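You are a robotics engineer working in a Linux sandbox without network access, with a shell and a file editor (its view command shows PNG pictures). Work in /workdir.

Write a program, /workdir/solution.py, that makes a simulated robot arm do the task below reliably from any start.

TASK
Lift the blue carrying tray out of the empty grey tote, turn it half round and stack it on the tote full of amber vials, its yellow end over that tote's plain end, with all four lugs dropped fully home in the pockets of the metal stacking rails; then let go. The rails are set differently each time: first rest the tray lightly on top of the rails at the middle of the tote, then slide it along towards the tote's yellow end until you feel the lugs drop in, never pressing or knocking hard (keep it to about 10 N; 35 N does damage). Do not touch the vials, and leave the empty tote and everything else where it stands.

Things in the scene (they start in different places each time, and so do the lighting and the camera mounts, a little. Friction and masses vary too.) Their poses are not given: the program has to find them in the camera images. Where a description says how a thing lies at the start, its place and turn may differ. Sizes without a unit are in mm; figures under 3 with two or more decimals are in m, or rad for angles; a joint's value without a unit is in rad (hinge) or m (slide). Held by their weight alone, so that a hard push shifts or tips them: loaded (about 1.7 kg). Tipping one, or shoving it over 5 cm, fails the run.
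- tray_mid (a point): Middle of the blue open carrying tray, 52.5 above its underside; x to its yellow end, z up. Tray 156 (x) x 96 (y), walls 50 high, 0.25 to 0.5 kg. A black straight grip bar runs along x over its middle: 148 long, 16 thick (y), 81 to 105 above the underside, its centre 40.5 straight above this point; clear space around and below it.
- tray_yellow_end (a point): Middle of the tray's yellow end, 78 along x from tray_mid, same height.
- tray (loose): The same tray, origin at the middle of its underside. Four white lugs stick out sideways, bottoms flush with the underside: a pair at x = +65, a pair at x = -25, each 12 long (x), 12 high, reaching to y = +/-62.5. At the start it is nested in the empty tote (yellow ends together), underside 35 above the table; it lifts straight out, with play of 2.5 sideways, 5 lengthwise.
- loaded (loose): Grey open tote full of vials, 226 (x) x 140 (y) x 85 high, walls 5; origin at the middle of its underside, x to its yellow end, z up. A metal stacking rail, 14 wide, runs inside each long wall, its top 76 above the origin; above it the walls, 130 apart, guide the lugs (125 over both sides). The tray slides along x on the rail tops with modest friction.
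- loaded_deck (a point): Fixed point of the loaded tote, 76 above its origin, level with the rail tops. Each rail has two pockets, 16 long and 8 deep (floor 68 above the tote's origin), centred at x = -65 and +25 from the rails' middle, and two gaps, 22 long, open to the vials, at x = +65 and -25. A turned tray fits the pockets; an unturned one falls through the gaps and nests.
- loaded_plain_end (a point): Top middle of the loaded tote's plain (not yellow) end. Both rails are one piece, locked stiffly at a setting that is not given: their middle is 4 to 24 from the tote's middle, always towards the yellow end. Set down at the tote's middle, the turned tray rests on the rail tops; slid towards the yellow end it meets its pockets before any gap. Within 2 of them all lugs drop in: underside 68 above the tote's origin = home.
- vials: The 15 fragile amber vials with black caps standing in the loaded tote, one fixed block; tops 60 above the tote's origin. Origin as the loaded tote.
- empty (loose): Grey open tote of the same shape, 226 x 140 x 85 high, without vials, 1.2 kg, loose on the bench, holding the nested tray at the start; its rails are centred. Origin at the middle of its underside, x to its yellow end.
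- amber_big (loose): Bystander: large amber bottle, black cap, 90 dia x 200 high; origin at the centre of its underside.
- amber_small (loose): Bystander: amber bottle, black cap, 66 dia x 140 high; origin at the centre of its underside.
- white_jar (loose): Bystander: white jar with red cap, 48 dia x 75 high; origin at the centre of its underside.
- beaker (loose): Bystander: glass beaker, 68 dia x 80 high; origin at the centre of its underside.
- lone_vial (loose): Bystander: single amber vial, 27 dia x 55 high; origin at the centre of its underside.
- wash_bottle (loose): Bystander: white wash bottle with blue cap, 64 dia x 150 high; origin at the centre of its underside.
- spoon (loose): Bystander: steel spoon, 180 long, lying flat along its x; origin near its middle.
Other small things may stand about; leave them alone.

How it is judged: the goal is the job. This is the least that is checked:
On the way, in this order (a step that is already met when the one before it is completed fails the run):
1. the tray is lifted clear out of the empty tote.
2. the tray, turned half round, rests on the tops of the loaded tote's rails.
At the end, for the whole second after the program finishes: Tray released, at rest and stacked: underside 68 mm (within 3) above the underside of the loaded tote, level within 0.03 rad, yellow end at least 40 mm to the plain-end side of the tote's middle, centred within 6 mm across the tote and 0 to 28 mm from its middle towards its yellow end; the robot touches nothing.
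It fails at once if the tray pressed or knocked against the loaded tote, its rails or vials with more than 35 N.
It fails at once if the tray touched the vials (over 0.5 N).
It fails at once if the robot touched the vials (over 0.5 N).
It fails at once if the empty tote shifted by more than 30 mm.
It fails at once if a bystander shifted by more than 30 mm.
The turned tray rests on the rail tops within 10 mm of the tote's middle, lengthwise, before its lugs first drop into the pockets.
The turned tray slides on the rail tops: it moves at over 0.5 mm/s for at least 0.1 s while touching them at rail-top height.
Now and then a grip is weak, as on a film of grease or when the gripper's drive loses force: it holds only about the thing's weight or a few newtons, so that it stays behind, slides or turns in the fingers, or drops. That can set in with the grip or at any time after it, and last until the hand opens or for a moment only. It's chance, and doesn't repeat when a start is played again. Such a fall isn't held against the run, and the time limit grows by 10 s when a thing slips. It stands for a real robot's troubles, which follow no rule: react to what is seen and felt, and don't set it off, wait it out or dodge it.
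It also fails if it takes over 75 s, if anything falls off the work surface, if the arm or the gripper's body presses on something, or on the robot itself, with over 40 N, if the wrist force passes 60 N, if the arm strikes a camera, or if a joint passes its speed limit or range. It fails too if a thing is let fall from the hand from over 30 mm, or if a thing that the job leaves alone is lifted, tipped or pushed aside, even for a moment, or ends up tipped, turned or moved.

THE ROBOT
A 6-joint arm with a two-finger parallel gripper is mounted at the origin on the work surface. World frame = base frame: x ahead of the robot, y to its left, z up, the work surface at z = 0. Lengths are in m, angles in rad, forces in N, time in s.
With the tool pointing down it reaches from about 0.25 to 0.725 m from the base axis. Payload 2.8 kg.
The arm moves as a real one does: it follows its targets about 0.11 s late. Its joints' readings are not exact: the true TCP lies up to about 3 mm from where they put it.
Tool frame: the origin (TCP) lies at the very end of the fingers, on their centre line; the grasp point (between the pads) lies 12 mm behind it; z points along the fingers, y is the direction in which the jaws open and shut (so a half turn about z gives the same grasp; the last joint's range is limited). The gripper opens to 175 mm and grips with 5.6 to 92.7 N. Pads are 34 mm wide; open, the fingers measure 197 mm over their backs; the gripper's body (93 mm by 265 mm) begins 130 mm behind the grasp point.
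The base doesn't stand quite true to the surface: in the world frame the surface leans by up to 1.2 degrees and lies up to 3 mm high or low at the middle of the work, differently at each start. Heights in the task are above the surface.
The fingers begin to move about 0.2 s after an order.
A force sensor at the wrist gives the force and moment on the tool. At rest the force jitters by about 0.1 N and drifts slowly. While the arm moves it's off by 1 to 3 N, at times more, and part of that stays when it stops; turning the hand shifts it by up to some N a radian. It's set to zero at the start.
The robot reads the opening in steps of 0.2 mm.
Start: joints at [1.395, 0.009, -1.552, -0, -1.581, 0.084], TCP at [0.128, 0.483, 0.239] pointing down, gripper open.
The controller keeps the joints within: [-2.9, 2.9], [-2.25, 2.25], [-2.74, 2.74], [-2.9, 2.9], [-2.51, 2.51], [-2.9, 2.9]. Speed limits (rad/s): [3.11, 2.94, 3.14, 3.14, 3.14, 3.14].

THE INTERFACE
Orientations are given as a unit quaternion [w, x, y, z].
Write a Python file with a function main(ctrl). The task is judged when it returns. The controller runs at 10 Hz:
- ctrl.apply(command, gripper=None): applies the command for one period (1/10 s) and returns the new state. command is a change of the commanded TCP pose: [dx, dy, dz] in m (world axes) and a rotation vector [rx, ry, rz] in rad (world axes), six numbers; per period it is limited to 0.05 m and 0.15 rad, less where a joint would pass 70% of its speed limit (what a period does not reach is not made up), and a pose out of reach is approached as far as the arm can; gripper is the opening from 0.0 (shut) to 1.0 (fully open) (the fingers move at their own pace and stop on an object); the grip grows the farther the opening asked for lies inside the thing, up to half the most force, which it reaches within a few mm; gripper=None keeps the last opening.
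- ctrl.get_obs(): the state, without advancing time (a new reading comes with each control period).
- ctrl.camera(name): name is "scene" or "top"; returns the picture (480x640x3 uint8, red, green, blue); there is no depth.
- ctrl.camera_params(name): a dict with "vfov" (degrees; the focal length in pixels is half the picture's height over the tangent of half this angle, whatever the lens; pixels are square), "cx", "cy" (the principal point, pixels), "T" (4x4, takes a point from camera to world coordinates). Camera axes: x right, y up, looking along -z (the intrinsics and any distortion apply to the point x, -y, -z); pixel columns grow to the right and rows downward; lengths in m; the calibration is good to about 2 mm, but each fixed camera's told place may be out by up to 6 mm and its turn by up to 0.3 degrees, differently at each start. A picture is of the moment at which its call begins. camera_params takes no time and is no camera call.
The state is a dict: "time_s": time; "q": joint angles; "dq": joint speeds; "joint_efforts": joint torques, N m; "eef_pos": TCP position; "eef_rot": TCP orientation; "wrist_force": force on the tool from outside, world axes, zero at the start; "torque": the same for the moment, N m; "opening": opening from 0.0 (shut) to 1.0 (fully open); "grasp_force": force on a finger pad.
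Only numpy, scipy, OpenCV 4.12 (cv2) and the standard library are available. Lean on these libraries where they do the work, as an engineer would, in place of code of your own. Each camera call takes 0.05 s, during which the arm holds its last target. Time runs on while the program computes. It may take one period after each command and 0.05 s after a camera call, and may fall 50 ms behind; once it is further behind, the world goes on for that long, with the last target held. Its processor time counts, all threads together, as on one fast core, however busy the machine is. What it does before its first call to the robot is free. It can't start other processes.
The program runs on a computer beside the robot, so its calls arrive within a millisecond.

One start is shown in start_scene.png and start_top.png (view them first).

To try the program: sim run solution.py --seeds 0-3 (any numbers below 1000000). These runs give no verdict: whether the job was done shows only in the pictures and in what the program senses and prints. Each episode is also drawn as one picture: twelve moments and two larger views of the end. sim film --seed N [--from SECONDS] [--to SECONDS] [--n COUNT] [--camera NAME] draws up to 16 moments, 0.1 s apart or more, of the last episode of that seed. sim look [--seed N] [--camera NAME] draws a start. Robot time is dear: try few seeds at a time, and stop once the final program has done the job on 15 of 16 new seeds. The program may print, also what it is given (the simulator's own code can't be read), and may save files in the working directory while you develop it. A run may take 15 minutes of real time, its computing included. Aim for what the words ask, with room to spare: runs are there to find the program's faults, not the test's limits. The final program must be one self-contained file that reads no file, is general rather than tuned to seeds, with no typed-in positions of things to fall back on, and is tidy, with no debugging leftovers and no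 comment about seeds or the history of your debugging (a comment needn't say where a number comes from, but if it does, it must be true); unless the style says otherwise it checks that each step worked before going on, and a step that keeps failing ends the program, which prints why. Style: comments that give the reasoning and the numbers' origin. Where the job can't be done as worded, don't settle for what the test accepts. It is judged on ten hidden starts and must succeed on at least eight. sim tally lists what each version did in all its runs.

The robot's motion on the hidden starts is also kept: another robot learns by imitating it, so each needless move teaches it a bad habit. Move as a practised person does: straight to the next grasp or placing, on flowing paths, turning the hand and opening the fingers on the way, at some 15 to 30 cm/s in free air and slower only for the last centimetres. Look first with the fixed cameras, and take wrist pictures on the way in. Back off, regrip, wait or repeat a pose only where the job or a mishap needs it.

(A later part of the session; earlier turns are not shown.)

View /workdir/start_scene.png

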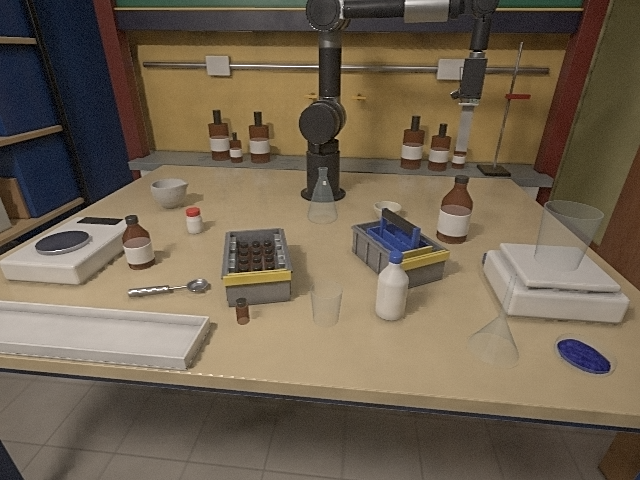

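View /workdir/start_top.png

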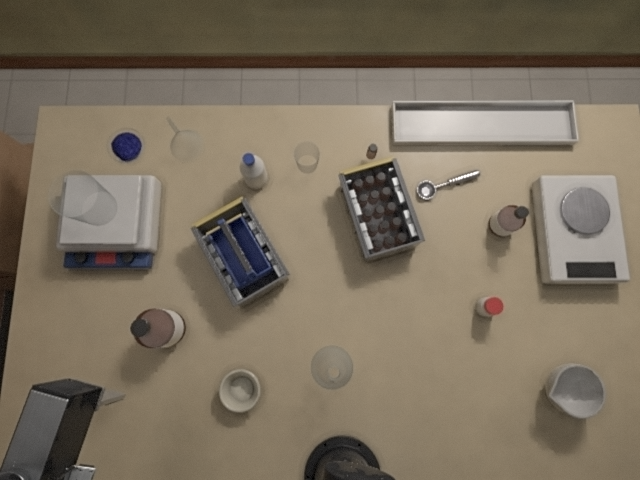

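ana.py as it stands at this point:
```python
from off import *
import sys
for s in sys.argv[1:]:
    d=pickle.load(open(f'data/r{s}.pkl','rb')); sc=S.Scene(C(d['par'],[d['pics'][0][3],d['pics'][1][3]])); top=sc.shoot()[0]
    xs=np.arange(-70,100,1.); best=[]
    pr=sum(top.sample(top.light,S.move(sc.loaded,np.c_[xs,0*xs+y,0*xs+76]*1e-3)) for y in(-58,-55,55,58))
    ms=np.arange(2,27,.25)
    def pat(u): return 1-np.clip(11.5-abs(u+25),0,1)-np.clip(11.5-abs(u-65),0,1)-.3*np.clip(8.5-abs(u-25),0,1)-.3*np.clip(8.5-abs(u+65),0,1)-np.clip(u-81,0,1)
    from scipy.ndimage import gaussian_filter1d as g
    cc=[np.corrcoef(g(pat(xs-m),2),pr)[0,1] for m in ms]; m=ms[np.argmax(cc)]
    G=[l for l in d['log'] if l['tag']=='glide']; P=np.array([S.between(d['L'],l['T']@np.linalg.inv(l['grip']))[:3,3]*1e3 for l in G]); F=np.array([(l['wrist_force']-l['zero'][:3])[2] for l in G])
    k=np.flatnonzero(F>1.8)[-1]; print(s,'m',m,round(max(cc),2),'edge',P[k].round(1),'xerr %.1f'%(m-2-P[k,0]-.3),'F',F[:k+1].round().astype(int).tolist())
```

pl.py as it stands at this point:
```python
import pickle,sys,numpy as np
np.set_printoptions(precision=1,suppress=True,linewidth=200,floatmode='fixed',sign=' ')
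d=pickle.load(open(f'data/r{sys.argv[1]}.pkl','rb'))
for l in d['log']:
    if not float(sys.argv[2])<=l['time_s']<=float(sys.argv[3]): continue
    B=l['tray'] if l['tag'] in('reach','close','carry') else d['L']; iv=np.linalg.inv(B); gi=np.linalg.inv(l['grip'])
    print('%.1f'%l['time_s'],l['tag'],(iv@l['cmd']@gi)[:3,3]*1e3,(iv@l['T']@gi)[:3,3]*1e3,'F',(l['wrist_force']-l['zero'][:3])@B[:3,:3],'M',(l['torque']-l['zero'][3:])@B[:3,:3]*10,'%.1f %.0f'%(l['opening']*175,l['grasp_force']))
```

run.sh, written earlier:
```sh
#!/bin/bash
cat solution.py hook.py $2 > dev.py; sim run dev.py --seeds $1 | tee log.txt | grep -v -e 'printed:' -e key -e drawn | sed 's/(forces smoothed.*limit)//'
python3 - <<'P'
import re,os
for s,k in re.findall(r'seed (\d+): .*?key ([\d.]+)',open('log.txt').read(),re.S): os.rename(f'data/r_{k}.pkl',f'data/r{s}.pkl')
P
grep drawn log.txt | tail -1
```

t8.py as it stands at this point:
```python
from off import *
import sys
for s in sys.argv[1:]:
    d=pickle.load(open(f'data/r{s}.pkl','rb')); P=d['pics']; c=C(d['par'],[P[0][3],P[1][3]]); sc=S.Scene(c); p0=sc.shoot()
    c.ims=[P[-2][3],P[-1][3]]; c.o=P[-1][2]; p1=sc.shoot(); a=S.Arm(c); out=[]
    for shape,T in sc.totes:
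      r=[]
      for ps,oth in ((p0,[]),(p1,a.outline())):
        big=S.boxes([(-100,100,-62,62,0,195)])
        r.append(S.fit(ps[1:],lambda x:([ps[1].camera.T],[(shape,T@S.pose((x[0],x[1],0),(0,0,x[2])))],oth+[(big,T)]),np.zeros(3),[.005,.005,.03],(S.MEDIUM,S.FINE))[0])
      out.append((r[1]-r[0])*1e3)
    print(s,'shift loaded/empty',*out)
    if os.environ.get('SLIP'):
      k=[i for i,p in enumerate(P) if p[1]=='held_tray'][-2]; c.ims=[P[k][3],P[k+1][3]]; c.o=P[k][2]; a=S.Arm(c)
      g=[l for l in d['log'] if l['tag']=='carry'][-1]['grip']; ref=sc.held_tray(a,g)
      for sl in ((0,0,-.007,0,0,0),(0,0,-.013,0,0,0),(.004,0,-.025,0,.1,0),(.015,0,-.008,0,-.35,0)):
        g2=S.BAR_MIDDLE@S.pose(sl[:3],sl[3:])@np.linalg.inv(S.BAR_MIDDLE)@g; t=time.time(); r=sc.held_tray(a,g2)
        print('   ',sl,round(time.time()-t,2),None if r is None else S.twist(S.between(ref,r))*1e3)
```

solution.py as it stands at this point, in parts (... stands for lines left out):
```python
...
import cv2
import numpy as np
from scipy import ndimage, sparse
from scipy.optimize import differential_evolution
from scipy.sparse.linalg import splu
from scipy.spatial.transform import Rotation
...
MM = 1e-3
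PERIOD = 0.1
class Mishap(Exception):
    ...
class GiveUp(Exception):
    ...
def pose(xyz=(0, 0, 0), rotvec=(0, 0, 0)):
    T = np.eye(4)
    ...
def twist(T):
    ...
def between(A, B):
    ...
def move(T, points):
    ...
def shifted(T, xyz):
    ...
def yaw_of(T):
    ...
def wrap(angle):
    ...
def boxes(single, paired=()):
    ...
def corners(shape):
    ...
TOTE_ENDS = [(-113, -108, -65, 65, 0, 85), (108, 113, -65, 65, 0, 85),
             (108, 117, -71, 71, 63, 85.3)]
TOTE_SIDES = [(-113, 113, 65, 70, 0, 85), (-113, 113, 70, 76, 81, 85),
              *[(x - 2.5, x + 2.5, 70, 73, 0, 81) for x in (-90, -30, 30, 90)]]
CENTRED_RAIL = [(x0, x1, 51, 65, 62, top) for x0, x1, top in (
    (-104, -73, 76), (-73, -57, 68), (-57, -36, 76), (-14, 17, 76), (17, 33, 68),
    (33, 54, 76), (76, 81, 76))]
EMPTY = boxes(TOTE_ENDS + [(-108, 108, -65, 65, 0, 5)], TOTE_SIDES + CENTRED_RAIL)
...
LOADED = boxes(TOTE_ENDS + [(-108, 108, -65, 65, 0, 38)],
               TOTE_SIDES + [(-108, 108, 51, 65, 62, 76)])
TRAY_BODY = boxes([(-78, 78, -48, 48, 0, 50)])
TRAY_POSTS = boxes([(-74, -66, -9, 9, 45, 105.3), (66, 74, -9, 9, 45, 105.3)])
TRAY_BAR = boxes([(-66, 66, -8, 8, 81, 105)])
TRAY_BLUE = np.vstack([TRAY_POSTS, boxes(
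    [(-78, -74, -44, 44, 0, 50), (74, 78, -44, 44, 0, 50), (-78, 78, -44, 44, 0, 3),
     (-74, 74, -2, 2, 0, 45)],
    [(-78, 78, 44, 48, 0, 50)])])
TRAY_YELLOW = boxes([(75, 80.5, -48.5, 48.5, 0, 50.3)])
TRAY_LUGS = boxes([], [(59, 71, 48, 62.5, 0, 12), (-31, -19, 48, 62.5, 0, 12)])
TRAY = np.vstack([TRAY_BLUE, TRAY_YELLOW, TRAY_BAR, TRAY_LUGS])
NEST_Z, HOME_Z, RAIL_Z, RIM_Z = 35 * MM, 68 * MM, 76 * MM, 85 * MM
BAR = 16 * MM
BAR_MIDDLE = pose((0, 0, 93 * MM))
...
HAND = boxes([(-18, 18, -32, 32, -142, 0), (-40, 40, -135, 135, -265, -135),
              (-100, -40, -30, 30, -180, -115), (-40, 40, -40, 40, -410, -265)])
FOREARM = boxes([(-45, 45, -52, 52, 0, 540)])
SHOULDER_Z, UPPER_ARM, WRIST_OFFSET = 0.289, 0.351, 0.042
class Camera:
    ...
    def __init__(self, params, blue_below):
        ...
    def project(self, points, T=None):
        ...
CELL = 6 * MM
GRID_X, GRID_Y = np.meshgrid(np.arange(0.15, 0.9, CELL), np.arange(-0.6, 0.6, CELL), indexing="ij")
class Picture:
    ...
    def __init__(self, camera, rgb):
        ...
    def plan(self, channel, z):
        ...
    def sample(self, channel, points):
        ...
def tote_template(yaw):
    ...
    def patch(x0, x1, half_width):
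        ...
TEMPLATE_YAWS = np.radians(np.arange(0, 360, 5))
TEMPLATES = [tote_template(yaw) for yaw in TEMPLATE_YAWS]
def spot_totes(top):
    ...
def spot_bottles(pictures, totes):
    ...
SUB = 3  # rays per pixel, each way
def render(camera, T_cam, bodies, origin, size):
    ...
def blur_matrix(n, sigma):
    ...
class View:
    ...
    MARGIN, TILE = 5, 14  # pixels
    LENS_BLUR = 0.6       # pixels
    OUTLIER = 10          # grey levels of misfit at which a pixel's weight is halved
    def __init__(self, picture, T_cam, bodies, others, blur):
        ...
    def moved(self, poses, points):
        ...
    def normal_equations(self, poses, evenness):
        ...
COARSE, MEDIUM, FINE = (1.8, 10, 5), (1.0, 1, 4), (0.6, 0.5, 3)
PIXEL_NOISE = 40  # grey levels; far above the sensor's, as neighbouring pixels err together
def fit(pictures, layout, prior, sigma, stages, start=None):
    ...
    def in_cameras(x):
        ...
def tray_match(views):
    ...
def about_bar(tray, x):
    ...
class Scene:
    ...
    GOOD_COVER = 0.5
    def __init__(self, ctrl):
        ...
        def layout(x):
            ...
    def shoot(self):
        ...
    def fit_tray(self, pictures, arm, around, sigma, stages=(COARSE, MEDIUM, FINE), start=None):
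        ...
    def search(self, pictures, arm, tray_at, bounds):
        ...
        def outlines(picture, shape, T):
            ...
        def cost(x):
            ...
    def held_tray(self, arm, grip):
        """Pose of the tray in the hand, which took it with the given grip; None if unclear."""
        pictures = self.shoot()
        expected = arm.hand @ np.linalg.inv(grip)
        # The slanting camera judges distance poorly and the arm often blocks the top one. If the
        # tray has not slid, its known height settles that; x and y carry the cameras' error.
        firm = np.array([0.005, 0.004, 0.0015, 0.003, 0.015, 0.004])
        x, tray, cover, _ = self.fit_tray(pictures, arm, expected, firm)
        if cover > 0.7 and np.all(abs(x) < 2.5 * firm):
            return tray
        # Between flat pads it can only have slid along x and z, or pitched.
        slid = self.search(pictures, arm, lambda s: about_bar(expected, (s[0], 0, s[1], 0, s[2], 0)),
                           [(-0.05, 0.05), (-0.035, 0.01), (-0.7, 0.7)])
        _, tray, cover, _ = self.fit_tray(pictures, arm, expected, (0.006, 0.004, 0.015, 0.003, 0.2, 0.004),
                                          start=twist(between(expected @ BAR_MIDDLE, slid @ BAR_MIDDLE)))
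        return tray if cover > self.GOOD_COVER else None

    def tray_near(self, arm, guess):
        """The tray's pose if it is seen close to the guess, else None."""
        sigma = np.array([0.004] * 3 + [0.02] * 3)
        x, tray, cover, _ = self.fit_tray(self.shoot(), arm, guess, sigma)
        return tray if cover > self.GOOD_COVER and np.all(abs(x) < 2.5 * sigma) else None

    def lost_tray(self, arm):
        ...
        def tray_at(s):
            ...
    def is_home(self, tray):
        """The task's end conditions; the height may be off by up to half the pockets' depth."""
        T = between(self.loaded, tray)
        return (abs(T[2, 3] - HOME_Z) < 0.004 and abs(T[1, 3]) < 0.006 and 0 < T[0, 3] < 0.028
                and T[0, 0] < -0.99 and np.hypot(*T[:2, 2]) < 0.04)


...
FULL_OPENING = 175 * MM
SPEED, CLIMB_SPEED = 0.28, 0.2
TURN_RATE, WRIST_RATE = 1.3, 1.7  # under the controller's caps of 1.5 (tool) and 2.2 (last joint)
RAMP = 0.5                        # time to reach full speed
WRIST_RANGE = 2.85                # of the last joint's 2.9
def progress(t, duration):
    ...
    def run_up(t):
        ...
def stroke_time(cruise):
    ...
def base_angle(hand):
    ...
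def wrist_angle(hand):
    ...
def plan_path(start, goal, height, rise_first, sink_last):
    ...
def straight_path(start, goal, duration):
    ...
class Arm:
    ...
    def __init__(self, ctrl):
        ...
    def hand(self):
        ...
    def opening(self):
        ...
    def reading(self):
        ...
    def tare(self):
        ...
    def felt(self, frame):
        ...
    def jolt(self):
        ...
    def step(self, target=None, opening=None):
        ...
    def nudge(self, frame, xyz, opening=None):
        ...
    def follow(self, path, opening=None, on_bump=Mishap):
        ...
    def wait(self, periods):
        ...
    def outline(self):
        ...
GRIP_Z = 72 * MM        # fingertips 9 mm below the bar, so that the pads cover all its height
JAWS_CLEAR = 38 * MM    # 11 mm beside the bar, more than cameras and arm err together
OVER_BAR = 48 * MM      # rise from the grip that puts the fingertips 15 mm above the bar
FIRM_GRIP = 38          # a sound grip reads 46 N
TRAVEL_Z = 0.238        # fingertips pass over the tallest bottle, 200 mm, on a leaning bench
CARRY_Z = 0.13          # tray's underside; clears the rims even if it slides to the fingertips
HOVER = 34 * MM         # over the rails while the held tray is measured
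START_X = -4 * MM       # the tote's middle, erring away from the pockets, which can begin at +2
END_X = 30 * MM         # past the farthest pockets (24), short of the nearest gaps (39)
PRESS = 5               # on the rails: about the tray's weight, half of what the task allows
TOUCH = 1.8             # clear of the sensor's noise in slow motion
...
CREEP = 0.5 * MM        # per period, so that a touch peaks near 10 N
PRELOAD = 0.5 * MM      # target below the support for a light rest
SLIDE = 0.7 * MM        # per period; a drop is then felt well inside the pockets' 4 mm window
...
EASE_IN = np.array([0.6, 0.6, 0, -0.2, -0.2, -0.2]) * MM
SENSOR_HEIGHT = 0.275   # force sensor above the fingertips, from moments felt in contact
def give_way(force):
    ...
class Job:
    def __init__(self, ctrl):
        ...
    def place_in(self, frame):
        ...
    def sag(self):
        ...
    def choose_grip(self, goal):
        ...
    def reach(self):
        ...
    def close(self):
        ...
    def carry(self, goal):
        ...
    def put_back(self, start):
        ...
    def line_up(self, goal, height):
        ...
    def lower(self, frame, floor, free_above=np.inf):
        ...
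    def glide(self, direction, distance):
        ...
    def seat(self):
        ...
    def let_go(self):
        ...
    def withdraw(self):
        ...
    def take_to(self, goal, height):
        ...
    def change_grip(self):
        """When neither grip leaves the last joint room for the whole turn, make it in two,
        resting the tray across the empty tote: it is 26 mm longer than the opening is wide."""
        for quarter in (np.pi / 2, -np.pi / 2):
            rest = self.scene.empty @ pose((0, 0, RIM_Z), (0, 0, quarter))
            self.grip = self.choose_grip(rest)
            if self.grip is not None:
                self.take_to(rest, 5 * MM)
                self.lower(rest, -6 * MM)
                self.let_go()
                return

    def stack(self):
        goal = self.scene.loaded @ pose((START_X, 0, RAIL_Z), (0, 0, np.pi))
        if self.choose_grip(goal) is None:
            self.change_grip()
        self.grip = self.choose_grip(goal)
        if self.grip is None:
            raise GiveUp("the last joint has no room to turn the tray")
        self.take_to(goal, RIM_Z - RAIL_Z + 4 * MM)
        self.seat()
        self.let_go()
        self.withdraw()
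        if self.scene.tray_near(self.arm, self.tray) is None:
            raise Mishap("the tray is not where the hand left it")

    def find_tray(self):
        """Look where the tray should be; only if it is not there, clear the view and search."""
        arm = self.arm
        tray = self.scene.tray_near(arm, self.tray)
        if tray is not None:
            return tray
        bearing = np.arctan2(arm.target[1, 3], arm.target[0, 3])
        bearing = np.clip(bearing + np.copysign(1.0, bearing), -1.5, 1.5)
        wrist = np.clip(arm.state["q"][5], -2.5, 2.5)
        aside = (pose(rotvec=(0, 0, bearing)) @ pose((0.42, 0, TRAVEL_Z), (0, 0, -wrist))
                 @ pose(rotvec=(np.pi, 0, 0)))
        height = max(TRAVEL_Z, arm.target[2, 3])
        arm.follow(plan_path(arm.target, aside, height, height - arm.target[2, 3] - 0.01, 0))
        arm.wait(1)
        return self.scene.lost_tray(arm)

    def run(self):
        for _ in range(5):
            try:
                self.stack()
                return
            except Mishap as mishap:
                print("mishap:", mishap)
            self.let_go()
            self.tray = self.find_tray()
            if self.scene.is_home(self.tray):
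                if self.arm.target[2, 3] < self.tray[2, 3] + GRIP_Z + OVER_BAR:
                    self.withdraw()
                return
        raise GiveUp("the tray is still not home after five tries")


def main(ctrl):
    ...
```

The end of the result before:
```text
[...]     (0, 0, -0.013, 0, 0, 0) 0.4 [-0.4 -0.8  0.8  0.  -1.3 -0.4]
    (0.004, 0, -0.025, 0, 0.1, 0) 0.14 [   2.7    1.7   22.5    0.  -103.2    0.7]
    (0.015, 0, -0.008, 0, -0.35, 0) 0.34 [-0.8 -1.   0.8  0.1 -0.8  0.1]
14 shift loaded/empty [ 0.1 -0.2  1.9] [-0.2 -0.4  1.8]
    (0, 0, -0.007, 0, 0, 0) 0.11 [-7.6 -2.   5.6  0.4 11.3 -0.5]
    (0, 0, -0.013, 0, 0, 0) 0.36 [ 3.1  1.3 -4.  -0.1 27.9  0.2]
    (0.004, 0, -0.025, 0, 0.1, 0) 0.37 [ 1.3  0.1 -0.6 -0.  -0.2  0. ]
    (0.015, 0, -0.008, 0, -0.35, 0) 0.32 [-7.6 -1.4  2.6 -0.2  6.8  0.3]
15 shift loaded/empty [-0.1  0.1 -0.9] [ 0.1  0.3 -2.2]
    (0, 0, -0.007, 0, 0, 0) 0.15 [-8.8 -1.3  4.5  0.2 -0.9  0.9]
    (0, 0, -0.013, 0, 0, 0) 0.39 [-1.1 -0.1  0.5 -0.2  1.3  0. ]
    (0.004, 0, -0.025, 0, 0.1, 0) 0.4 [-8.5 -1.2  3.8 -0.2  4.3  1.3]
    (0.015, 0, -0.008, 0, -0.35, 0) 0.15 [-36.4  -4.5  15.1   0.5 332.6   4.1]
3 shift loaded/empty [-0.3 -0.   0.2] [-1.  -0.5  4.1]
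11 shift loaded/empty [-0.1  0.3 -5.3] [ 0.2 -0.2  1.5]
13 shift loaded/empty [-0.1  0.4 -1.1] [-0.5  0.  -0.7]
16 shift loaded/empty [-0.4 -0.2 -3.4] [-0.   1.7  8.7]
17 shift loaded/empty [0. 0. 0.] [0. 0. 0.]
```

```bash
cd /workdir; python3 - <<'E'
s=open('solution.py').read()
a=s.index("        if cover > 0.7 and np.all"); b=s.index("    def tray_near")
s=s[:a]+'''        plausible = np.all(abs(x) < 2 * firm)
        if plausible and cover > 0.8:
            return tray
        # Between flat pads it can only have pitched or slid, and mostly downwards.
        rough = self.search(pictures, arm, lambda s: about_bar(expected, (s[0], 0, s[1], 0, s[2], 0)),
                            [(-0.05, 0.05), (-0.035, 0.01), (-0.7, 0.7)])
        _, slid, slid_cover, _ = self.fit_tray(
            pictures, arm, expected, (0.005, 0.004, 0.03, 0.003, 0.2, 0.004),
            start=twist(between(expected @ BAR_MIDDLE, rough @ BAR_MIDDLE)))
        if not plausible or slid_cover > cover + 0.02:
            tray, cover = slid, slid_cover
        return tray if cover > self.GOOD_COVER else None

'''+s[b:]
open('solution.py','w').write(s)
E
sed -i "s/None if r is None else S.twist(S.between(ref,r))\*1e3)/None if r is None else S.twist(S.between(ref,r))*1e3,last['all'][-2:])/" t8.py; SLIP=1 python3 t8.py 2 10 12 14 15; cat -n solution.py | sed -n '585,900p'
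```

```text
2 shift loaded/empty [-0.4 -0.1 -0.8] [-0.2 -0.4 -1.2]
    (0, 0, -0.007, 0, 0, 0) 0.14 [-10.1  -2.2   4.9   0.3   2.3  -0.2] [(0.92, -0.17), (0.91, -0.14)]
    (0, 0, -0.013, 0, 0, 0) 0.37 [-1.8 -0.5  0.8 -0.1  2.3  0. ] [(0.88, -0.09), (0.92, -0.17)]
    (0.004, 0, -0.025, 0, 0.1, 0) 0.4 [-5.8 -1.3  2.6 -0.1  3.1  0.2] [(0.75, 0.04), (0.92, -0.16)]
    (0.015, 0, -0.008, 0, -0.35, 0) 0.36 [-14.8  -3.1   6.6  -0.1   6.8   0.2] [(0.66, -0.64), (0.91, -0.15)]
10 shift loaded/empty [ 0.1  0.2 -4.8] [-0.6  1.3 -0.9]
    (0, 0, -0.007, 0, 0, 0) 0.18 [-3.6 -0.5  2.5  1.   1.2 -0.6] [(0.83, -0.11), (0.83, -0.08)]
    (0, 0, -0.013, 0, 0, 0) 0.48 [-4.5 -0.3  0.4  0.2 32.5  0.4] [(0.84, -0.06), (0.83, -0.16)]
    (0.004, 0, -0.025, 0, 0.1, 0) 0.46 [-4.4 -0.4  0.9  0.3 25.7  0.1] [(0.77, 0.01), (0.83, -0.12)]
    (0.015, 0, -0.008, 0, -0.35, 0) 0.42 [-4.7 -0.7  2.6  0.6  1.2 -0.2] [(0.68, -0.34), (0.83, -0.08)]
12 shift loaded/empty [-0.2 -0.2  1.8] [ 0.1  0.  -0.8]
    (0, 0, -0.007, 0, 0, 0) 0.39 [-0.5 -0.9  0.8 -0.  -1.8 -0.4] [(0.85, 0.01), (0.85, 0.03)]
    (0, 0, -0.013, 0, 0, 0) 0.42 [-0.4 -0.8  0.7 -0.  -2.4 -0.3] [(0.82, -0.0), (0.84, 0.03)]
    (0.004, 0, -0.025, 0, 0.1, 0) 0.41 [-0.5 -0.8  0.6  0.  -2.9 -0.1] [(0.7, -0.05), (0.84, 0.02)]
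    (0.015, 0, -0.008, 0, -0.35, 0) 0.41 [-1.  -1.3  1.   0.1 -3.4  0.2] [(0.56, -0.78), (0.85, 0.0)]
14 shift loaded/empty [ 0.1 -0.2  1.9] [-0.2 -0.4  1.8]
    (0, 0, -0.007, 0, 0, 0) 0.35 [ 3.3  1.4 -4.1 -0.1 29.5  0.3] [(0.85, -0.05), (0.9, -0.09)]
    (0, 0, -0.013, 0, 0, 0) 0.39 [ 3.6  1.4 -4.1 -0.2 27.   0.2] [(0.82, -0.05), (0.9, -0.1)]
    (0.004, 0, -0.025, 0, 0.1, 0) 0.37 [ 2.2  0.4 -1.1  0.1  0.2  0. ] [(0.7, -0.02), (0.89, -0.14)]
    (0.015, 0, -0.008, 0, -0.35, 0) 0.35 [-8.4 -1.5  3.  -0.2  6.6  0.3] [(0.64, -0.15), (0.9, -0.08)]
15 shift loaded/empty [-0.1  0.1 -0.9] [ 0.1  0.3 -2.2]
    (0, 0, -0.007, 0, 0, 0) 0.18 [-8.8 -1.3  4.5  0.2 -0.9  0.9] [(0.88, -0.1), (0.89, -0.1)]
    (0, 0, -0.013, 0, 0, 0) 0.44 [-1.1 -0.1  0.5 -0.2  1.3  0.1] [(0.88, -0.06), (0.88, -0.09)]
    (0.004, 0, -0.025, 0, 0.1, 0) 0.41 [-8.3 -1.1  3.7 -0.2  5.   1.3] [(0.78, 0.04), (0.89, -0.09)]
    (0.015, 0, -0.008, 0, -0.35, 0) 0.44 [-9.8 -1.3  4.3 -0.1  4.9  1.2] [(0.71, -0.33), (0.89, -0.09)]
   585	    sink_at = max(across_at + t_across - lead, t_rise)
   586	    path = []
   587	    for t in np.arange(PERIOD, max(sink_at + t_sink, across_at + t_across) + PERIOD, PERIOD):
   588	        s = progress(t - across_at, t_across)
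   589	        T = pose(rotvec=(0, 0, s * turn)) @ start @ pose(rotvec=s * lean)
   590	        T[:3, 3] = start[:3, 3] + s * across
   591	        T[2, 3] += rise * progress(t, t_rise) - sink * progress(t - sink_at, t_sink)
   592	        path.append(T)
   593	    return path
   594	
   595	
   596	def straight_path(start, goal, duration):
   597	    lean = twist(between(start, goal))[3:]
   598	    steps = int(np.ceil(duration / PERIOD))
   599	    return [shifted(start @ pose(rotvec=s * lean), s * (goal[:3, 3] - start[:3, 3]))
   600	            for s in progress(PERIOD * np.arange(1, steps + 1), PERIOD * steps)]
   601	
   602	
   603	class Arm:
   604	    """Sends absolute hand poses through the relative interface and keeps the readings."""
   605	
   606	    def __init__(self, ctrl):
   607	        self.ctrl = ctrl
   608	        self.state = ctrl.get_obs()
   609	        self.target = self.hand
   610	        self.holding = False
   611	        self.recent = [self.reading()]
   612	        self.tare()
   613	
   614	    @property
   615	    def hand(self):
   616	        T = pose(self.state["eef_pos"])
   617	        T[:3, :3] = Rotation.from_quat(self.state["eef_rot"], scalar_first=True).as_matrix()
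   618	        return T
   619	
   620	    @property
   621	    def opening(self):
   622	        return self.state["opening"] * FULL_OPENING
   623	
   624	    def reading(self):
   625	        return np.r_[self.state["wrist_force"], self.state["torque"]]
   626	
   627	    def tare(self):
   628	        """The sensor's offset changes by newtons with the pose, so zero it close to each contact."""
   629	        self.zero = np.mean(self.recent[-3:], axis=0)
   630	
   631	    def felt(self, frame):
   632	        """Force and moment since the last tare, along the axes of `frame`."""
   633	        return (self.recent[-1] - self.zero).reshape(2, 3) @ frame[:3, :3]
   634	
   635	    def jolt(self):
   636	        """Change of force within the last 0.3 s; the offset drifts much more slowly."""
   637	        return np.linalg.norm(self.recent[-1][:3] - self.recent[0][:3])
   638	
   639	    def step(self, target=None, opening=None):
   640	        target = self.target if target is None else target
   641	        turn = Rotation.from_matrix(target[:3, :3] @ self.target[:3, :3].T).as_rotvec()
   642	        self.state = self.ctrl.apply(np.r_[target[:3, 3] - self.target[:3, 3], turn],
   643	                                     None if opening is None else opening / FULL_OPENING)
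   644	        self.target = target
   645	        self.recent = self.recent[-3:] + [self.reading()]
   646	        if self.holding and self.opening < BAR / 2:
   647	            raise Mishap("the tray slipped out of the fingers")
   648	
   649	    def nudge(self, frame, xyz, opening=None):
   650	        self.step(shifted(self.target, frame[:3, :3] @ xyz), opening)
   651	
   652	    def follow(self, path, opening=None, on_bump=Mishap):
   653	        """Move through free air, stopping at a bump."""
   654	        for target in path:
   655	            self.step(target, opening)
   656	            if self.jolt() > 20:  # taking up the tray's weight gives up to 13 N
   657	                self.step(self.hand)
   658	                raise on_bump("bumped into something")
   659	
   660	    def wait(self, periods):
   661	        for _ in range(periods):
   662	            self.step()
   663	
   664	    def outline(self):
   665	        q = self.state["q"]
   666	        elbow = (pose((0, 0, SHOULDER_Z), (0, 0, q[0])) @ pose(rotvec=(0, q[1], 0))
   667	                 @ pose((0, 0, UPPER_ARM), (0, -q[2], 0)))
   668	        return [(HAND, self.hand), (FOREARM, elbow)]
   669	
   670	
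   671	# ---------------------------------------------------------------- the job
   672	
   673	GRIP_Z = 72 * MM        # fingertips 9 mm below the bar, so that the pads cover all its height
   674	JAWS_CLEAR = 38 * MM    # 11 mm beside the bar, more than cameras and arm err together
   675	OVER_BAR = 48 * MM      # rise from the grip that puts the fingertips 15 mm above the bar
   676	FIRM_GRIP = 38          # a sound grip reads 46 N
   677	TRAVEL_Z = 0.238        # fingertips pass over the tallest bottle, 200 mm, on a leaning bench
   678	CARRY_Z = 0.13          # tray's underside; clears the rims even if it slides to the fingertips
   679	HOVER = 34 * MM         # over the rails while the held tray is measured
   680	START_X = -4 * MM       # the tote's middle, erring away from the pockets, which can begin at +2
   681	END_X = 30 * MM         # past the farthest pockets (24), short of the nearest gaps (39)
   682	PRESS = 5               # on the rails: about the tray's weight, half of what the task allows
   683	TOUCH = 1.8             # clear of the sensor's noise in slow motion
   684	# In contact the arm was measured to push with 10 to 15 N for each mm that its target lies
   685	# inside the support, and it reacts two periods late.
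   686	CREEP = 0.5 * MM        # per period, so that a touch peaks near 10 N
   687	PRELOAD = 0.5 * MM      # target below the support for a light rest
   688	SLIDE = 0.7 * MM        # per period; a drop is then felt well inside the pockets' 4 mm window
   689	# The elbow must reverse to go from lowering to sliding, and sticks at first, which would press
   690	# the tray down with some 16 N. These steps up, partly taken back, make up for that.
   691	EASE_IN = np.array([0.6, 0.6, 0, -0.2, -0.2, -0.2]) * MM
   692	SENSOR_HEIGHT = 0.275   # force sensor above the fingertips, from moments felt in contact
   693	
   694	
   695	def give_way(force):
   696	    """Sideways step that relieves a lug rubbing on a wall."""
   697	    return np.clip((force - np.clip(force, -2, 2)) * 0.08 * MM, -0.4 * MM, 0.4 * MM)
   698	
   699	
   700	class Job:
   701	    def __init__(self, ctrl):
   702	        self.scene = Scene(ctrl)
   703	        self.arm = Arm(ctrl)
   704	        self.tray = self.scene.nest  # where the tray stands, or would if it left the hand now
   705	        self.grip = None             # the hand in the tray's frame
   706	
   707	    def place_in(self, frame):
   708	        """Position of the held tray in `frame`."""
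   709	        return between(frame, self.arm.hand @ np.linalg.inv(self.grip))[:3, 3]
   710	
   711	    def sag(self):
   712	        """How far the hand's target lies below the hand."""
   713	        return self.arm.hand[2, 3] - self.arm.target[2, 3]
   714	
   715	    def choose_grip(self, goal):
   716	        """Of the two ways to hold the bar, the quicker one within the last joint's range."""
   717	        options = []
   718	        for flip in (0, np.pi):
   719	            grip = pose((0, 0, GRIP_Z), (0, 0, flip)) @ pose(rotvec=(np.pi, 0, 0))
   720	            take, put = wrist_angle(self.tray @ grip), wrist_angle(goal @ grip)
   721	            if max(abs(take), abs(put)) < WRIST_RANGE:
   722	                options.append((abs(take - self.arm.state["q"][5]) / 2 + abs(put - take), grip))
   723	        return min(options, key=lambda option: option[0])[1] if options else None
   724	
   725	    def reach(self):
   726	        """Bring the open fingers down either side of the bar."""
   727	        arm, goal = self.arm, self.tray @ self.grip
   728	        if self.tray[2, 2] < np.cos(0.7) or not 0.24 < np.hypot(*goal[:2, 3]) < 0.74:
   729	            raise GiveUp("the tray lies where the hand cannot take it")
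   730	        away = twist(between(goal, arm.target))
   731	        if np.linalg.norm(away[:2]) < 0.008 and np.linalg.norm(away[3:]) < 0.1:  # still over the bar
   732	            path = straight_path(arm.target, goal, stroke_time(abs(away[2]) / CLIMB_SPEED))
   733	        else:
   734	            far = np.linalg.norm(goal[:2, 3] - arm.target[:2, 3]) > 0.04
   735	            height = max(TRAVEL_Z if far else 0, goal[2, 3] + OVER_BAR + 0.01, arm.target[2, 3])
   736	            path = plan_path(arm.target, goal, height, height - arm.target[2, 3] - 0.01, OVER_BAR)
   737	            # A tilted tray is entered along its own upright.
   738	            slant = np.r_[self.tray[:2, 2] / self.tray[2, 2], 0]
   739	            path = [shifted(T, slant * min(T[2, 3] - goal[2, 3], OVER_BAR) * min(2 * k / len(path), 1))
   740	                    for k, T in enumerate(path, 1)]
   741	        arm.follow(path, JAWS_CLEAR)
   742	        arm.wait(1)
   743	        error = twist(between(goal, arm.hand))
   744	        if np.linalg.norm(error[:3]) > 0.006 or np.linalg.norm(error[3:]) > 0.03:
   745	            arm.target = arm.hand
   746	            raise Mishap("the hand did not get to the grip bar")
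   747	
   748	    def close(self):
   749	        """Shut the jaws. If one touches early, move over so that the tote is not dragged."""
   750	        arm = self.arm
   751	        width, centred = JAWS_CLEAR, False
   752	        while width > 0:
   753	            if width > JAWS_CLEAR - 8 * MM:  # the fingers have not started, the arm comes to rest
   754	                arm.tare()
   755	            # On the long fingers a sideways touch shows far better in the moment than in the force.
   756	            side, offset = arm.felt(self.tray)[1, 0] / SENSOR_HEIGHT, (arm.opening - BAR) / 2
   757	            if not centred and abs(side) > 0.4 and offset > 1.2 * MM:  # less is within the tray's play
   758	                centred = True
   759	                # The bar has already been pushed a little. The jaws keep their last order meanwhile.
   760	                arm.nudge(self.tray, (0, np.sign(side) * (offset + 0.5 * MM), 0))
   761	                arm.wait(1)
   762	            width -= (3 if width > BAR + 12 * MM else 2) * MM
   763	            arm.step(opening=width if width > BAR - 3 * MM else 0)
   764	            if arm.state["grasp_force"] > FIRM_GRIP and abs(arm.opening - BAR) < 3 * MM:
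   765	                arm.holding = True
   766	                self.grip[2, 3] = between(self.tray, arm.hand)[2, 3]  # the arm settles within 2 mm
   767	                return
   768	        raise Mishap("no firm grip on the bar")
   769	
   770	    def carry(self, goal):
   771	        """Lift the tray clear and bring it, turning on the way, to hover over `goal`."""
   772	        arm, scene, start = self.arm, self.scene, self.arm.target
   773	        hover = shifted(goal, (0, 0, HOVER)) @ self.grip
   774	        level = max(scene.loaded[2, 3], scene.empty[2, 3]) + GRIP_Z  # hand, with the tray on the bench
   775	        near = np.linalg.norm(hover[:2, 3] - start[:2, 3]) < 0.04
   776	        height = max(0 if near else level + CARRY_Z, start[2, 3] + 0.02, hover[2, 3])
   777	        path = plan_path(start, hover, height, max(level + RIM_Z - start[2, 3], 0) + 0.012, 0)
   778	        for x, y, tall in sorted(scene.bottles, key=lambda bottle: bottle[2]):
   779	            # The tray reaches 81 by 63 mm from its middle; bottles are at most 45 mm in radius.
   780	            bottle = np.array([between(T, pose((x, y, T[2, 3])))[:2, 3] for T in path])
   781	            if np.linalg.norm(np.maximum(abs(bottle) - (0.081, 0.063), 0), axis=1).min() < 0.05:
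   782	                height = level + tall + 0.03
   783	                path = plan_path(start, hover, height, height - start[2, 3] - 0.02,
   784	                                 height - hover[2, 3] - 0.02)
   785	        for target in path:
   786	            if arm.state["grasp_force"] < FIRM_GRIP and np.linalg.norm(arm.target[:2, 3] - start[:2, 3]) < 0.01:
   787	                self.put_back(start)
   788	                raise Mishap("the grip went weak while lifting")
   789	            arm.follow([target], on_bump=GiveUp)  # to let go here would drop the tray
   790	        arm.wait(2)
   791	        self.tray = goal
   792	
   793	    def put_back(self, start):
   794	        """Return the tray to where it was lifted from, while the failing grip still holds it."""
   795	        arm = self.arm
   796	        arm.step(shifted(start, (0, 0, arm.hand[2, 3] - start[2, 3])))
   797	        # The last tare was without the tray's weight, so pushing on a support reads positive.
   798	        while arm.target[2, 3] > start[2, 3] and arm.felt(self.tray)[0, 2] < 2 * TOUCH:
   799	            # A weak grip cannot press hard; one that has recovered can, so go slowly then.
   800	            step = (6 if arm.state["grasp_force"] < FIRM_GRIP else 1.2) * MM
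   801	            arm.step(shifted(arm.target, (0, 0, -min(step, arm.target[2, 3] - start[2, 3] + 1e-6))))
   802	        arm.wait(1)
   803	
   804	    def line_up(self, goal, height):
   805	        """Measure the held tray and bring it down to `height` straight above `goal`."""
   806	        arm = self.arm
   807	        tray = self.scene.held_tray(arm, self.grip)
   808	        if tray is None:
   809	            arm.wait(1)  # notices a tray that has just dropped out
   810	            tray = self.scene.held_tray(arm, self.grip)
   811	        if tray is None:
   812	            raise GiveUp("cannot make out the tray in the hand")
   813	        self.grip = between(tray, arm.hand)
   814	        above = goal @ pose((0, 0, height)) @ self.grip
   815	        turn = np.linalg.norm(twist(between(arm.target, above))[3:])
   816	        if turn > 0.08:  # it has swung in the fingers: level it before its low end nears the tote
   817	            level = shifted(above, (0, 0, max(HOVER - height, 0)))
   818	            arm.follow(straight_path(arm.target, level, stroke_time(turn / 0.6)))
   819	        arm.follow(straight_path(arm.target, above, 0.6))
   820	        arm.wait(1)
   821	        arm.tare()
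   822	
   823	    def lower(self, frame, floor, free_above=np.inf):
   824	        """Creep down until the tray rests lightly; returns its height in `frame`."""
   825	        arm = self.arm
   826	        while True:
   827	            force, z = arm.felt(frame)[0], self.place_in(frame)[2]
   828	            if force[2] > TOUCH:
   829	                arm.nudge(frame, (0, 0, max(self.sag() - PRELOAD, 0)))  # take back the lagging travel
   830	                return z
   831	            if z < floor:
   832	                raise Mishap("found nothing under the tray")
   833	            quick = z - self.sag() > free_above
   834	            arm.nudge(frame, (*give_way(force[:2]), -CREEP * (2 if quick else 1)))
   835	
   836	    def glide(self, direction, distance):
   837	        """Slide the resting tray along the loaded tote's x or y; True once it drops.
   838	
   839	        The joints stick when they stop and then break free with a jerk, so the slide is kept
   840	        going, even for the first moments after the support seems to have gone.
   841	        """
   842	        arm, tote, direction = self.arm, self.scene.loaded, np.array(direction, float)
   843	        start = self.place_in(tote)
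   844	        level, unsupported, hindered = start[2], 0, 0
   845	        for k in range(int(2 * distance / SLIDE) + 20):
   846	            force, place = arm.felt(tote)[0], self.place_in(tote)
   847	            unsupported = 0 if force[2] > TOUCH else unsupported + 1
   848	            hindered = hindered + 1 if -force @ direction > 3 + 0.45 * force[2] else 0
   849	            if not unsupported:
   850	                level += np.clip(place[2] - level, -0.1 * MM, 0.1 * MM)  # the support's slight slope
   851	            if place[2] < level - 1.3 * MM and (unsupported or hindered):
   852	                return True
   853	            if (place - start) @ direction > distance or hindered > 5:
   854	                break
   855	            step = give_way(force) * (1 - abs(direction))
   856	            if unsupported:
   857	                step += direction * SLIDE / 2 * (unsupported <= 5)
   858	                step[2] = -0.7 * CREEP
   859	            else:
   860	                step += direction * SLIDE * (not hindered)
   861	                ease = np.clip((force[2] - PRESS) * 0.025 * MM, -CREEP, CREEP)
   862	                step[2] = max(ease, self.sag() - 2 * PRELOAD)
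   863	            if k < len(EASE_IN):
   864	                step[2] += EASE_IN[k] * direction[0]
   865	            arm.nudge(tote, step)
   866	        return False
   867	
   868	    def seat(self):
   869	        """Rest the tray on the rails, slide it to the pockets and lower it home."""
   870	        arm, tote = self.arm, self.scene.loaded
   871	        z = self.lower(tote, HOME_Z - 3 * MM)
   872	        if z > RIM_Z + 6 * MM:
   873	            raise Mishap("the tray came to rest too high")
   874	        arm.wait(1)  # let it come to rest
   875	        if z > (RAIL_Z + RIM_Z) / 2:
   876	            # A lug is on top of a wall. The rolling moment tells which: slide off it inwards.
   877	            force, moment = arm.felt(tote)
   878	            side = np.sign(moment[0] - (SENSOR_HEIGHT + GRIP_Z) * force[1])
   879	            if self.glide((0, -side, 0), 9 * MM):
   880	                z = self.lower(tote, HOME_Z - 3 * MM)
   881	        if not self.glide((1, 0, 0), END_X - self.place_in(tote)[0]):
   882	            raise Mishap("the lugs did not drop in")
   883	        home = z - (RAIL_Z - HOME_Z)
   884	        if self.lower(tote, home - 3 * MM, home + 3 * MM) > home + 2.5 * MM:
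   885	            raise Mishap("the lugs stuck part-way down")
   886	
   887	    def let_go(self):
   888	        arm = self.arm
   889	        if arm.holding and arm.opening > BAR / 2:
   890	            self.tray = arm.hand @ np.linalg.inv(self.grip)
   891	        arm.holding = False
   892	        for _ in range(8):
   893	            arm.step(opening=JAWS_CLEAR)
   894	            if arm.opening > JAWS_CLEAR - 5 * MM:
   895	                return
   896	        raise GiveUp("the fingers do not open")
   897	
   898	    def withdraw(self):
   899	        arm = self.arm
   900	        arm.follow(straight_path(arm.target, arm.target @ pose((0, 0, -OVER_BAR - 0.01)), 0.8))
```

```bash
cd /workdir; python3 - <<'E'
s=open('solution.py').read()
def R(a,b):
    global s
    assert a in s,a
    s=s.replace(a,b)
R("# where the tray stands, or would if it left the hand now","# where the tray last stood; None once it has been carried off")
R("        self.tray = goal\n","        self.tray = None\n")
R('''        if arm.holding and arm.opening > BAR / 2:
            self.tray = arm.hand @ np.linalg.inv(self.grip)
''','')
R('''    def place_in(self, frame):
        """Position of the held tray in `frame`."""
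        return between(frame, self.arm.hand @ np.linalg.inv(self.grip))[:3, 3]
''','''    def in_hand(self):
        """Pose of the held tray, by the arm's readings."""
        return self.arm.hand @ np.linalg.inv(self.grip)

    def place_in(self, frame):
        return between(frame, self.in_hand())[:3, 3]
''')
R('''                self.lower(rest, -6 * MM)
''','''                self.lower(rest, -6 * MM)
                self.tray = self.in_hand()
''')
R('''        self.seat()
        self.let_go()
        self.withdraw()
        if self.scene.tray_near(self.arm, self.tray) is None:''','''        self.seat()
        left_at = self.in_hand()
        self.let_go()
        self.withdraw()
        if self.scene.tray_near(self.arm, left_at) is None:''')
R('''        """Look where the tray should be; only if it is not there, clear the view and search."""
        arm = self.arm
        tray = self.scene.tray_near(arm, self.tray)
''','''        """See if the tray has stayed behind; if not, clear both cameras' view and search."""
        arm = self.arm
        tray = None if self.tray is None else self.scene.tray_near(arm, self.tray)
''')
R('''            if self.scene.is_home(self.tray):
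                if self.arm.target[2, 3] < self.tray[2, 3] + GRIP_Z + OVER_BAR:
                    self.withdraw()
                return''','''            if self.scene.is_home(self.tray):
                print("the tray is seen to have dropped home")
                return''')
R('''        if self.lower(tote, home - 3 * MM, home + 3 * MM) > home + 2.5 * MM:
            raise Mishap("the lugs stuck part-way down")
''','''        drop = z - self.lower(tote, home - 3 * MM, home + 3 * MM)
        if drop < RAIL_Z - HOME_Z - 2.5 * MM:
            raise Mishap("the lugs stuck part-way down")
        print(f"the lugs dropped {drop / MM:.1f} mm, {self.place_in(tote)[0] / MM:.0f} mm from the middle")
''')
R('''    def nudge(self, frame, xyz, opening=None):
        self.step(shifted(self.target, frame[:3, :3] @ xyz), opening)''','''    def nudge(self, frame, xyz):
        """Shift the target along the axes of `frame`."""
        self.step(shifted(self.target, frame[:3, :3] @ xyz))''')
R('''the height may be off by up to half the pockets' depth."""''','''the height need only be nearer home than the rail tops.

        Fits of a resting tray were found to read about 2 mm high, so 1 mm is taken off."""''')
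R("abs(T[2, 3] - HOME_Z) < 0.004 and","abs(T[2, 3] - MM - HOME_Z) < 0.004 and")
R('''    def outline(self):
''','''    def outline(self):
        """Boxes round the parts of the robot that can hide the tray."""
''')
R('''    def let_go(self):
''','''    def let_go(self):
        """Open the jaws. The tray is by now resting on something, or already out of them."""
''')
R('''    def withdraw(self):
''','''    def withdraw(self):
        """Draw the open fingers up clear of the bar."""
''')
R('''    def stack(self):
''','''    def stack(self):
        """One try at the job, from wherever the tray stands."""
''')
open('solution.py','w').write(s)
E
awk 'length>110{print FILENAME": "FNR": "length}' solution.py; ./run.sh 16-17; python3 ana.py 16 17; python3 pl.py 17 5.3 7; sed -i 's/^FRAC=.*/FRAC=[.97]/' drop.py; ./run.sh 6 drop.py; sed -i 's/^FRAC=.*/FRAC=[.02]/' drop.py; ./run.sh 11 drop.py
```

```text
solution.py: 514: 112
solution.py: 793: 112
seed 16: ran (19.29 s, 0.89 s of it while the program computed)
  peaks : {'wrist_N': 6.81, 'joint_speed': 0.39}
    8.3 carry top 130
    8.5 held_tray [ 0.5 -1.2 -0.8  0.4  2.5  1.2] 0.84
    11.8 lower [-3.6  0.3 77.9]
    15.4 glide (True, array([16.7,  0.6, 76.2]))
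    16.6 lower [18.1  0.4 69.7]
    the lugs dropped 8.1 mm, 18 mm from the middle
    18.0 tray_near [  1.2  -0.4  -0.9  24.1 -10.3  -0.5] 0.90 [-15.9   1.4  68.9  23.9  -8.6  -0.5]
    the tray is stacked
    maxF close[0.3 0.5 0.5] lower[1.1 1.  8. ] seat[0.8 0.5 7.4] glide[2.5 2.1 8.3] mingrip 46
seed 17: ran (21.54 s, 0.84 s of it while the program computed)
  peaks : {'wrist_N': 5.03, 'joint_speed': 0.36}
    9.8 carry top 132
    9.9 held_tray [ 0.1 -2.7  1.7  0.3 10.4  0.9] 0.92
    12.9 lower [-3.9  0.4 79.2]
    17.6 glide (True, array([25.2,  0.1, 77.6]))
    18.8 lower [25.9  0.2 71. ]
    the lugs dropped 8.2 mm, 26 mm from the middle
    20.2 tray_near [ 1.3 -0.8 -1.7 -5.8  1.9 -0.6] 0.90 [-24.8  -1.5  69.4  -5.6   1.   -0.6]
    the tray is stacked
    maxF close[0.4 1.3 1.8] lower[0.7 1.3 7.6] seat[0.4 1.2 6. ] glide[1.7 1.3 6.5] mingrip 46
2 run
seed 17 drawn, picture: /workdir/pics/film_45_17.png
16 m 18.5 0.98 edge [14.7  0.5 77.7] xerr 1.5 F [8, 8, 3, 1, 1, 2, 2, 2, 4, 5, 6, 7, 7, 7, 7, 7, 7, 7, 6, 6, 5, 5, 4, 4, 3, 3, 3, 3, 3]
17 m 24.75 0.97 edge [22.6  0.3 79. ] xerr -0.2 F [6, 5, 2, 1, 3, 3, 3, 3, 3, 4, 4, 4, 4, 5, 5, 5, 5, 5, 5, 6, 6, 6, 5, 5, 5, 5, 5, 5, 5, 5, 5, 5, 5, 5, 4, 4, 4, 4, 4, 4]
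5.4 close [-0.0  0.0  0.0] [ 0.1 -0.1  0.7] F [-0.2  0.0 -0.1] M [-0.1  0.1 -0.0] 26.5 0
5.5 close [-0.0  0.0  0.0] [ 0.2  0.0  0.6] F [-0.4 -0.8  0.2] M [-2.3  0.7 -0.1] 24.3 0
5.6 close [ 0.0 -4.7  0.0] [ 0.1  0.1  0.4] F [ 0.2 -0.5  1.7] M [-2.4 -0.9 -0.3] 22.3 1
5.7 close [ 0.0 -4.7  0.0] [-0.8 -1.4 -0.9] F [ 0.1 -0.1 -0.5] M [-0.2  0.1  0.1] 20.3 0
5.8 close [ 0.0 -4.7  0.0] [-0.6 -2.7 -0.9] F [ 0.2  0.3 -0.2] M [-0.3  0.0  0.2] 20.0 0
5.9 close [ 0.0 -4.7  0.0] [-0.1 -3.3 -0.4] F [ 0.3  0.7  0.0] M [-0.2  0.1  0.1] 20.0 0
6.0 close [ 0.0 -4.7  0.0] [ 0.1 -3.6 -0.2] F [-0.1  1.1 -0.4] M [ 1.5  1.0  0.1] 18.2 0
6.1 close [ 0.0 -4.7  0.0] [ 0.2 -3.7 -0.1] F [ 0.2  1.3 -0.5] M [ 1.6  0.4  0.1] 16.3 0
6.2 close [ 0.0 -4.7  0.0] [ 0.2 -3.9  0.0] F [ 0.1  0.7 -1.8] M [ 1.3  0.2 -0.2] 15.9 46
6.3 carry [ 0.0 -4.7  0.7] [ 0.2 -4.0  0.1] F [ 0.1  0.4 -2.8] M [-0.1  0.2 -0.1] 15.9 46
6.4 carry [ 0.0 -4.6  4.9] [ 0.8 -4.3  0.8] F [ 0.6  0.3 -3.1] M [-0.3 -0.4  0.2] 15.9 46
6.5 carry [ 0.1 -4.5 14.9] [-0.2 -3.9  4.6] F [ 0.4 -0.0 -4.6] M [ 0.3  0.5  0.2] 15.9 46
6.6 carry [ 0.2 -4.4 30.7] [-0.3 -3.7 15.1] F [ 0.1  0.6 -4.6] M [ 0.0  0.4  0.2] 15.9 46
6.7 carry [ 0.4 -4.2 50.0] [ 0.5 -3.8 31.8] F [ 0.1 -0.1 -3.2] M [ 0.3  0.1  0.2] 15.9 46
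6.8 carry [ 0.5 -4.1 69.1] [ 1.3 -3.8 51.2] F [-0.1 -0.7 -3.4] M [ 0.1  0.1  0.1] 15.9 46
6.9 carry [ 0.9 -3.4 84.5] [ 2.0 -3.8 70.2] F [-0.4  0.6 -2.1] M [ 0.1  0.1  0.1] 15.9 46
7.0 carry [ 2.6 -0.6 94.1] [ 2.5 -3.7 85.6] F [ 0.8 -0.3 -1.8] M [-0.7  0.4 -0.1] 15.9 46
seed 6: ran (12.06 s, 1.26 s of it while the program computed)
  peaks : {'wrist_N': 30.13, 'joint_speed': 0.26}
    DROP 0.97
    9.4 carry top 130
    10.0 held_tray [  4.   -1.5 -34.4  -0.1  17.2   0.3] 0.89
    mishap: the tray slipped out of the fingers
    stopped: bumped into something
    maxF close[0.2 0.5 0.9] mingrip 0
1 run
seed 6 drawn, picture: /workdir/pics/film_46_6.png
seed 11: ran (13.82 s, 1.93 s of it while the program computed)
  peaks : {'wrist_N': 5.02, 'joint_speed': 0.3}
    DROP 0.02
    mishap: the tray slipped out of the fingers
    8.6 tray_near [ -1.2   1.2  -0.5   5.7 -16.1 -12.7] 0.00 None
    12.5 lost_tray [ 437.4  -30.9   32.9 -886.5 -569.3  983.8]
    stopped: the tray lies where the hand cannot take it
    maxF close[0.3 0.9 3.1] mingrip 0
1 run
seed 11 drawn, picture: /workdir/pics/film_47_11.png
```

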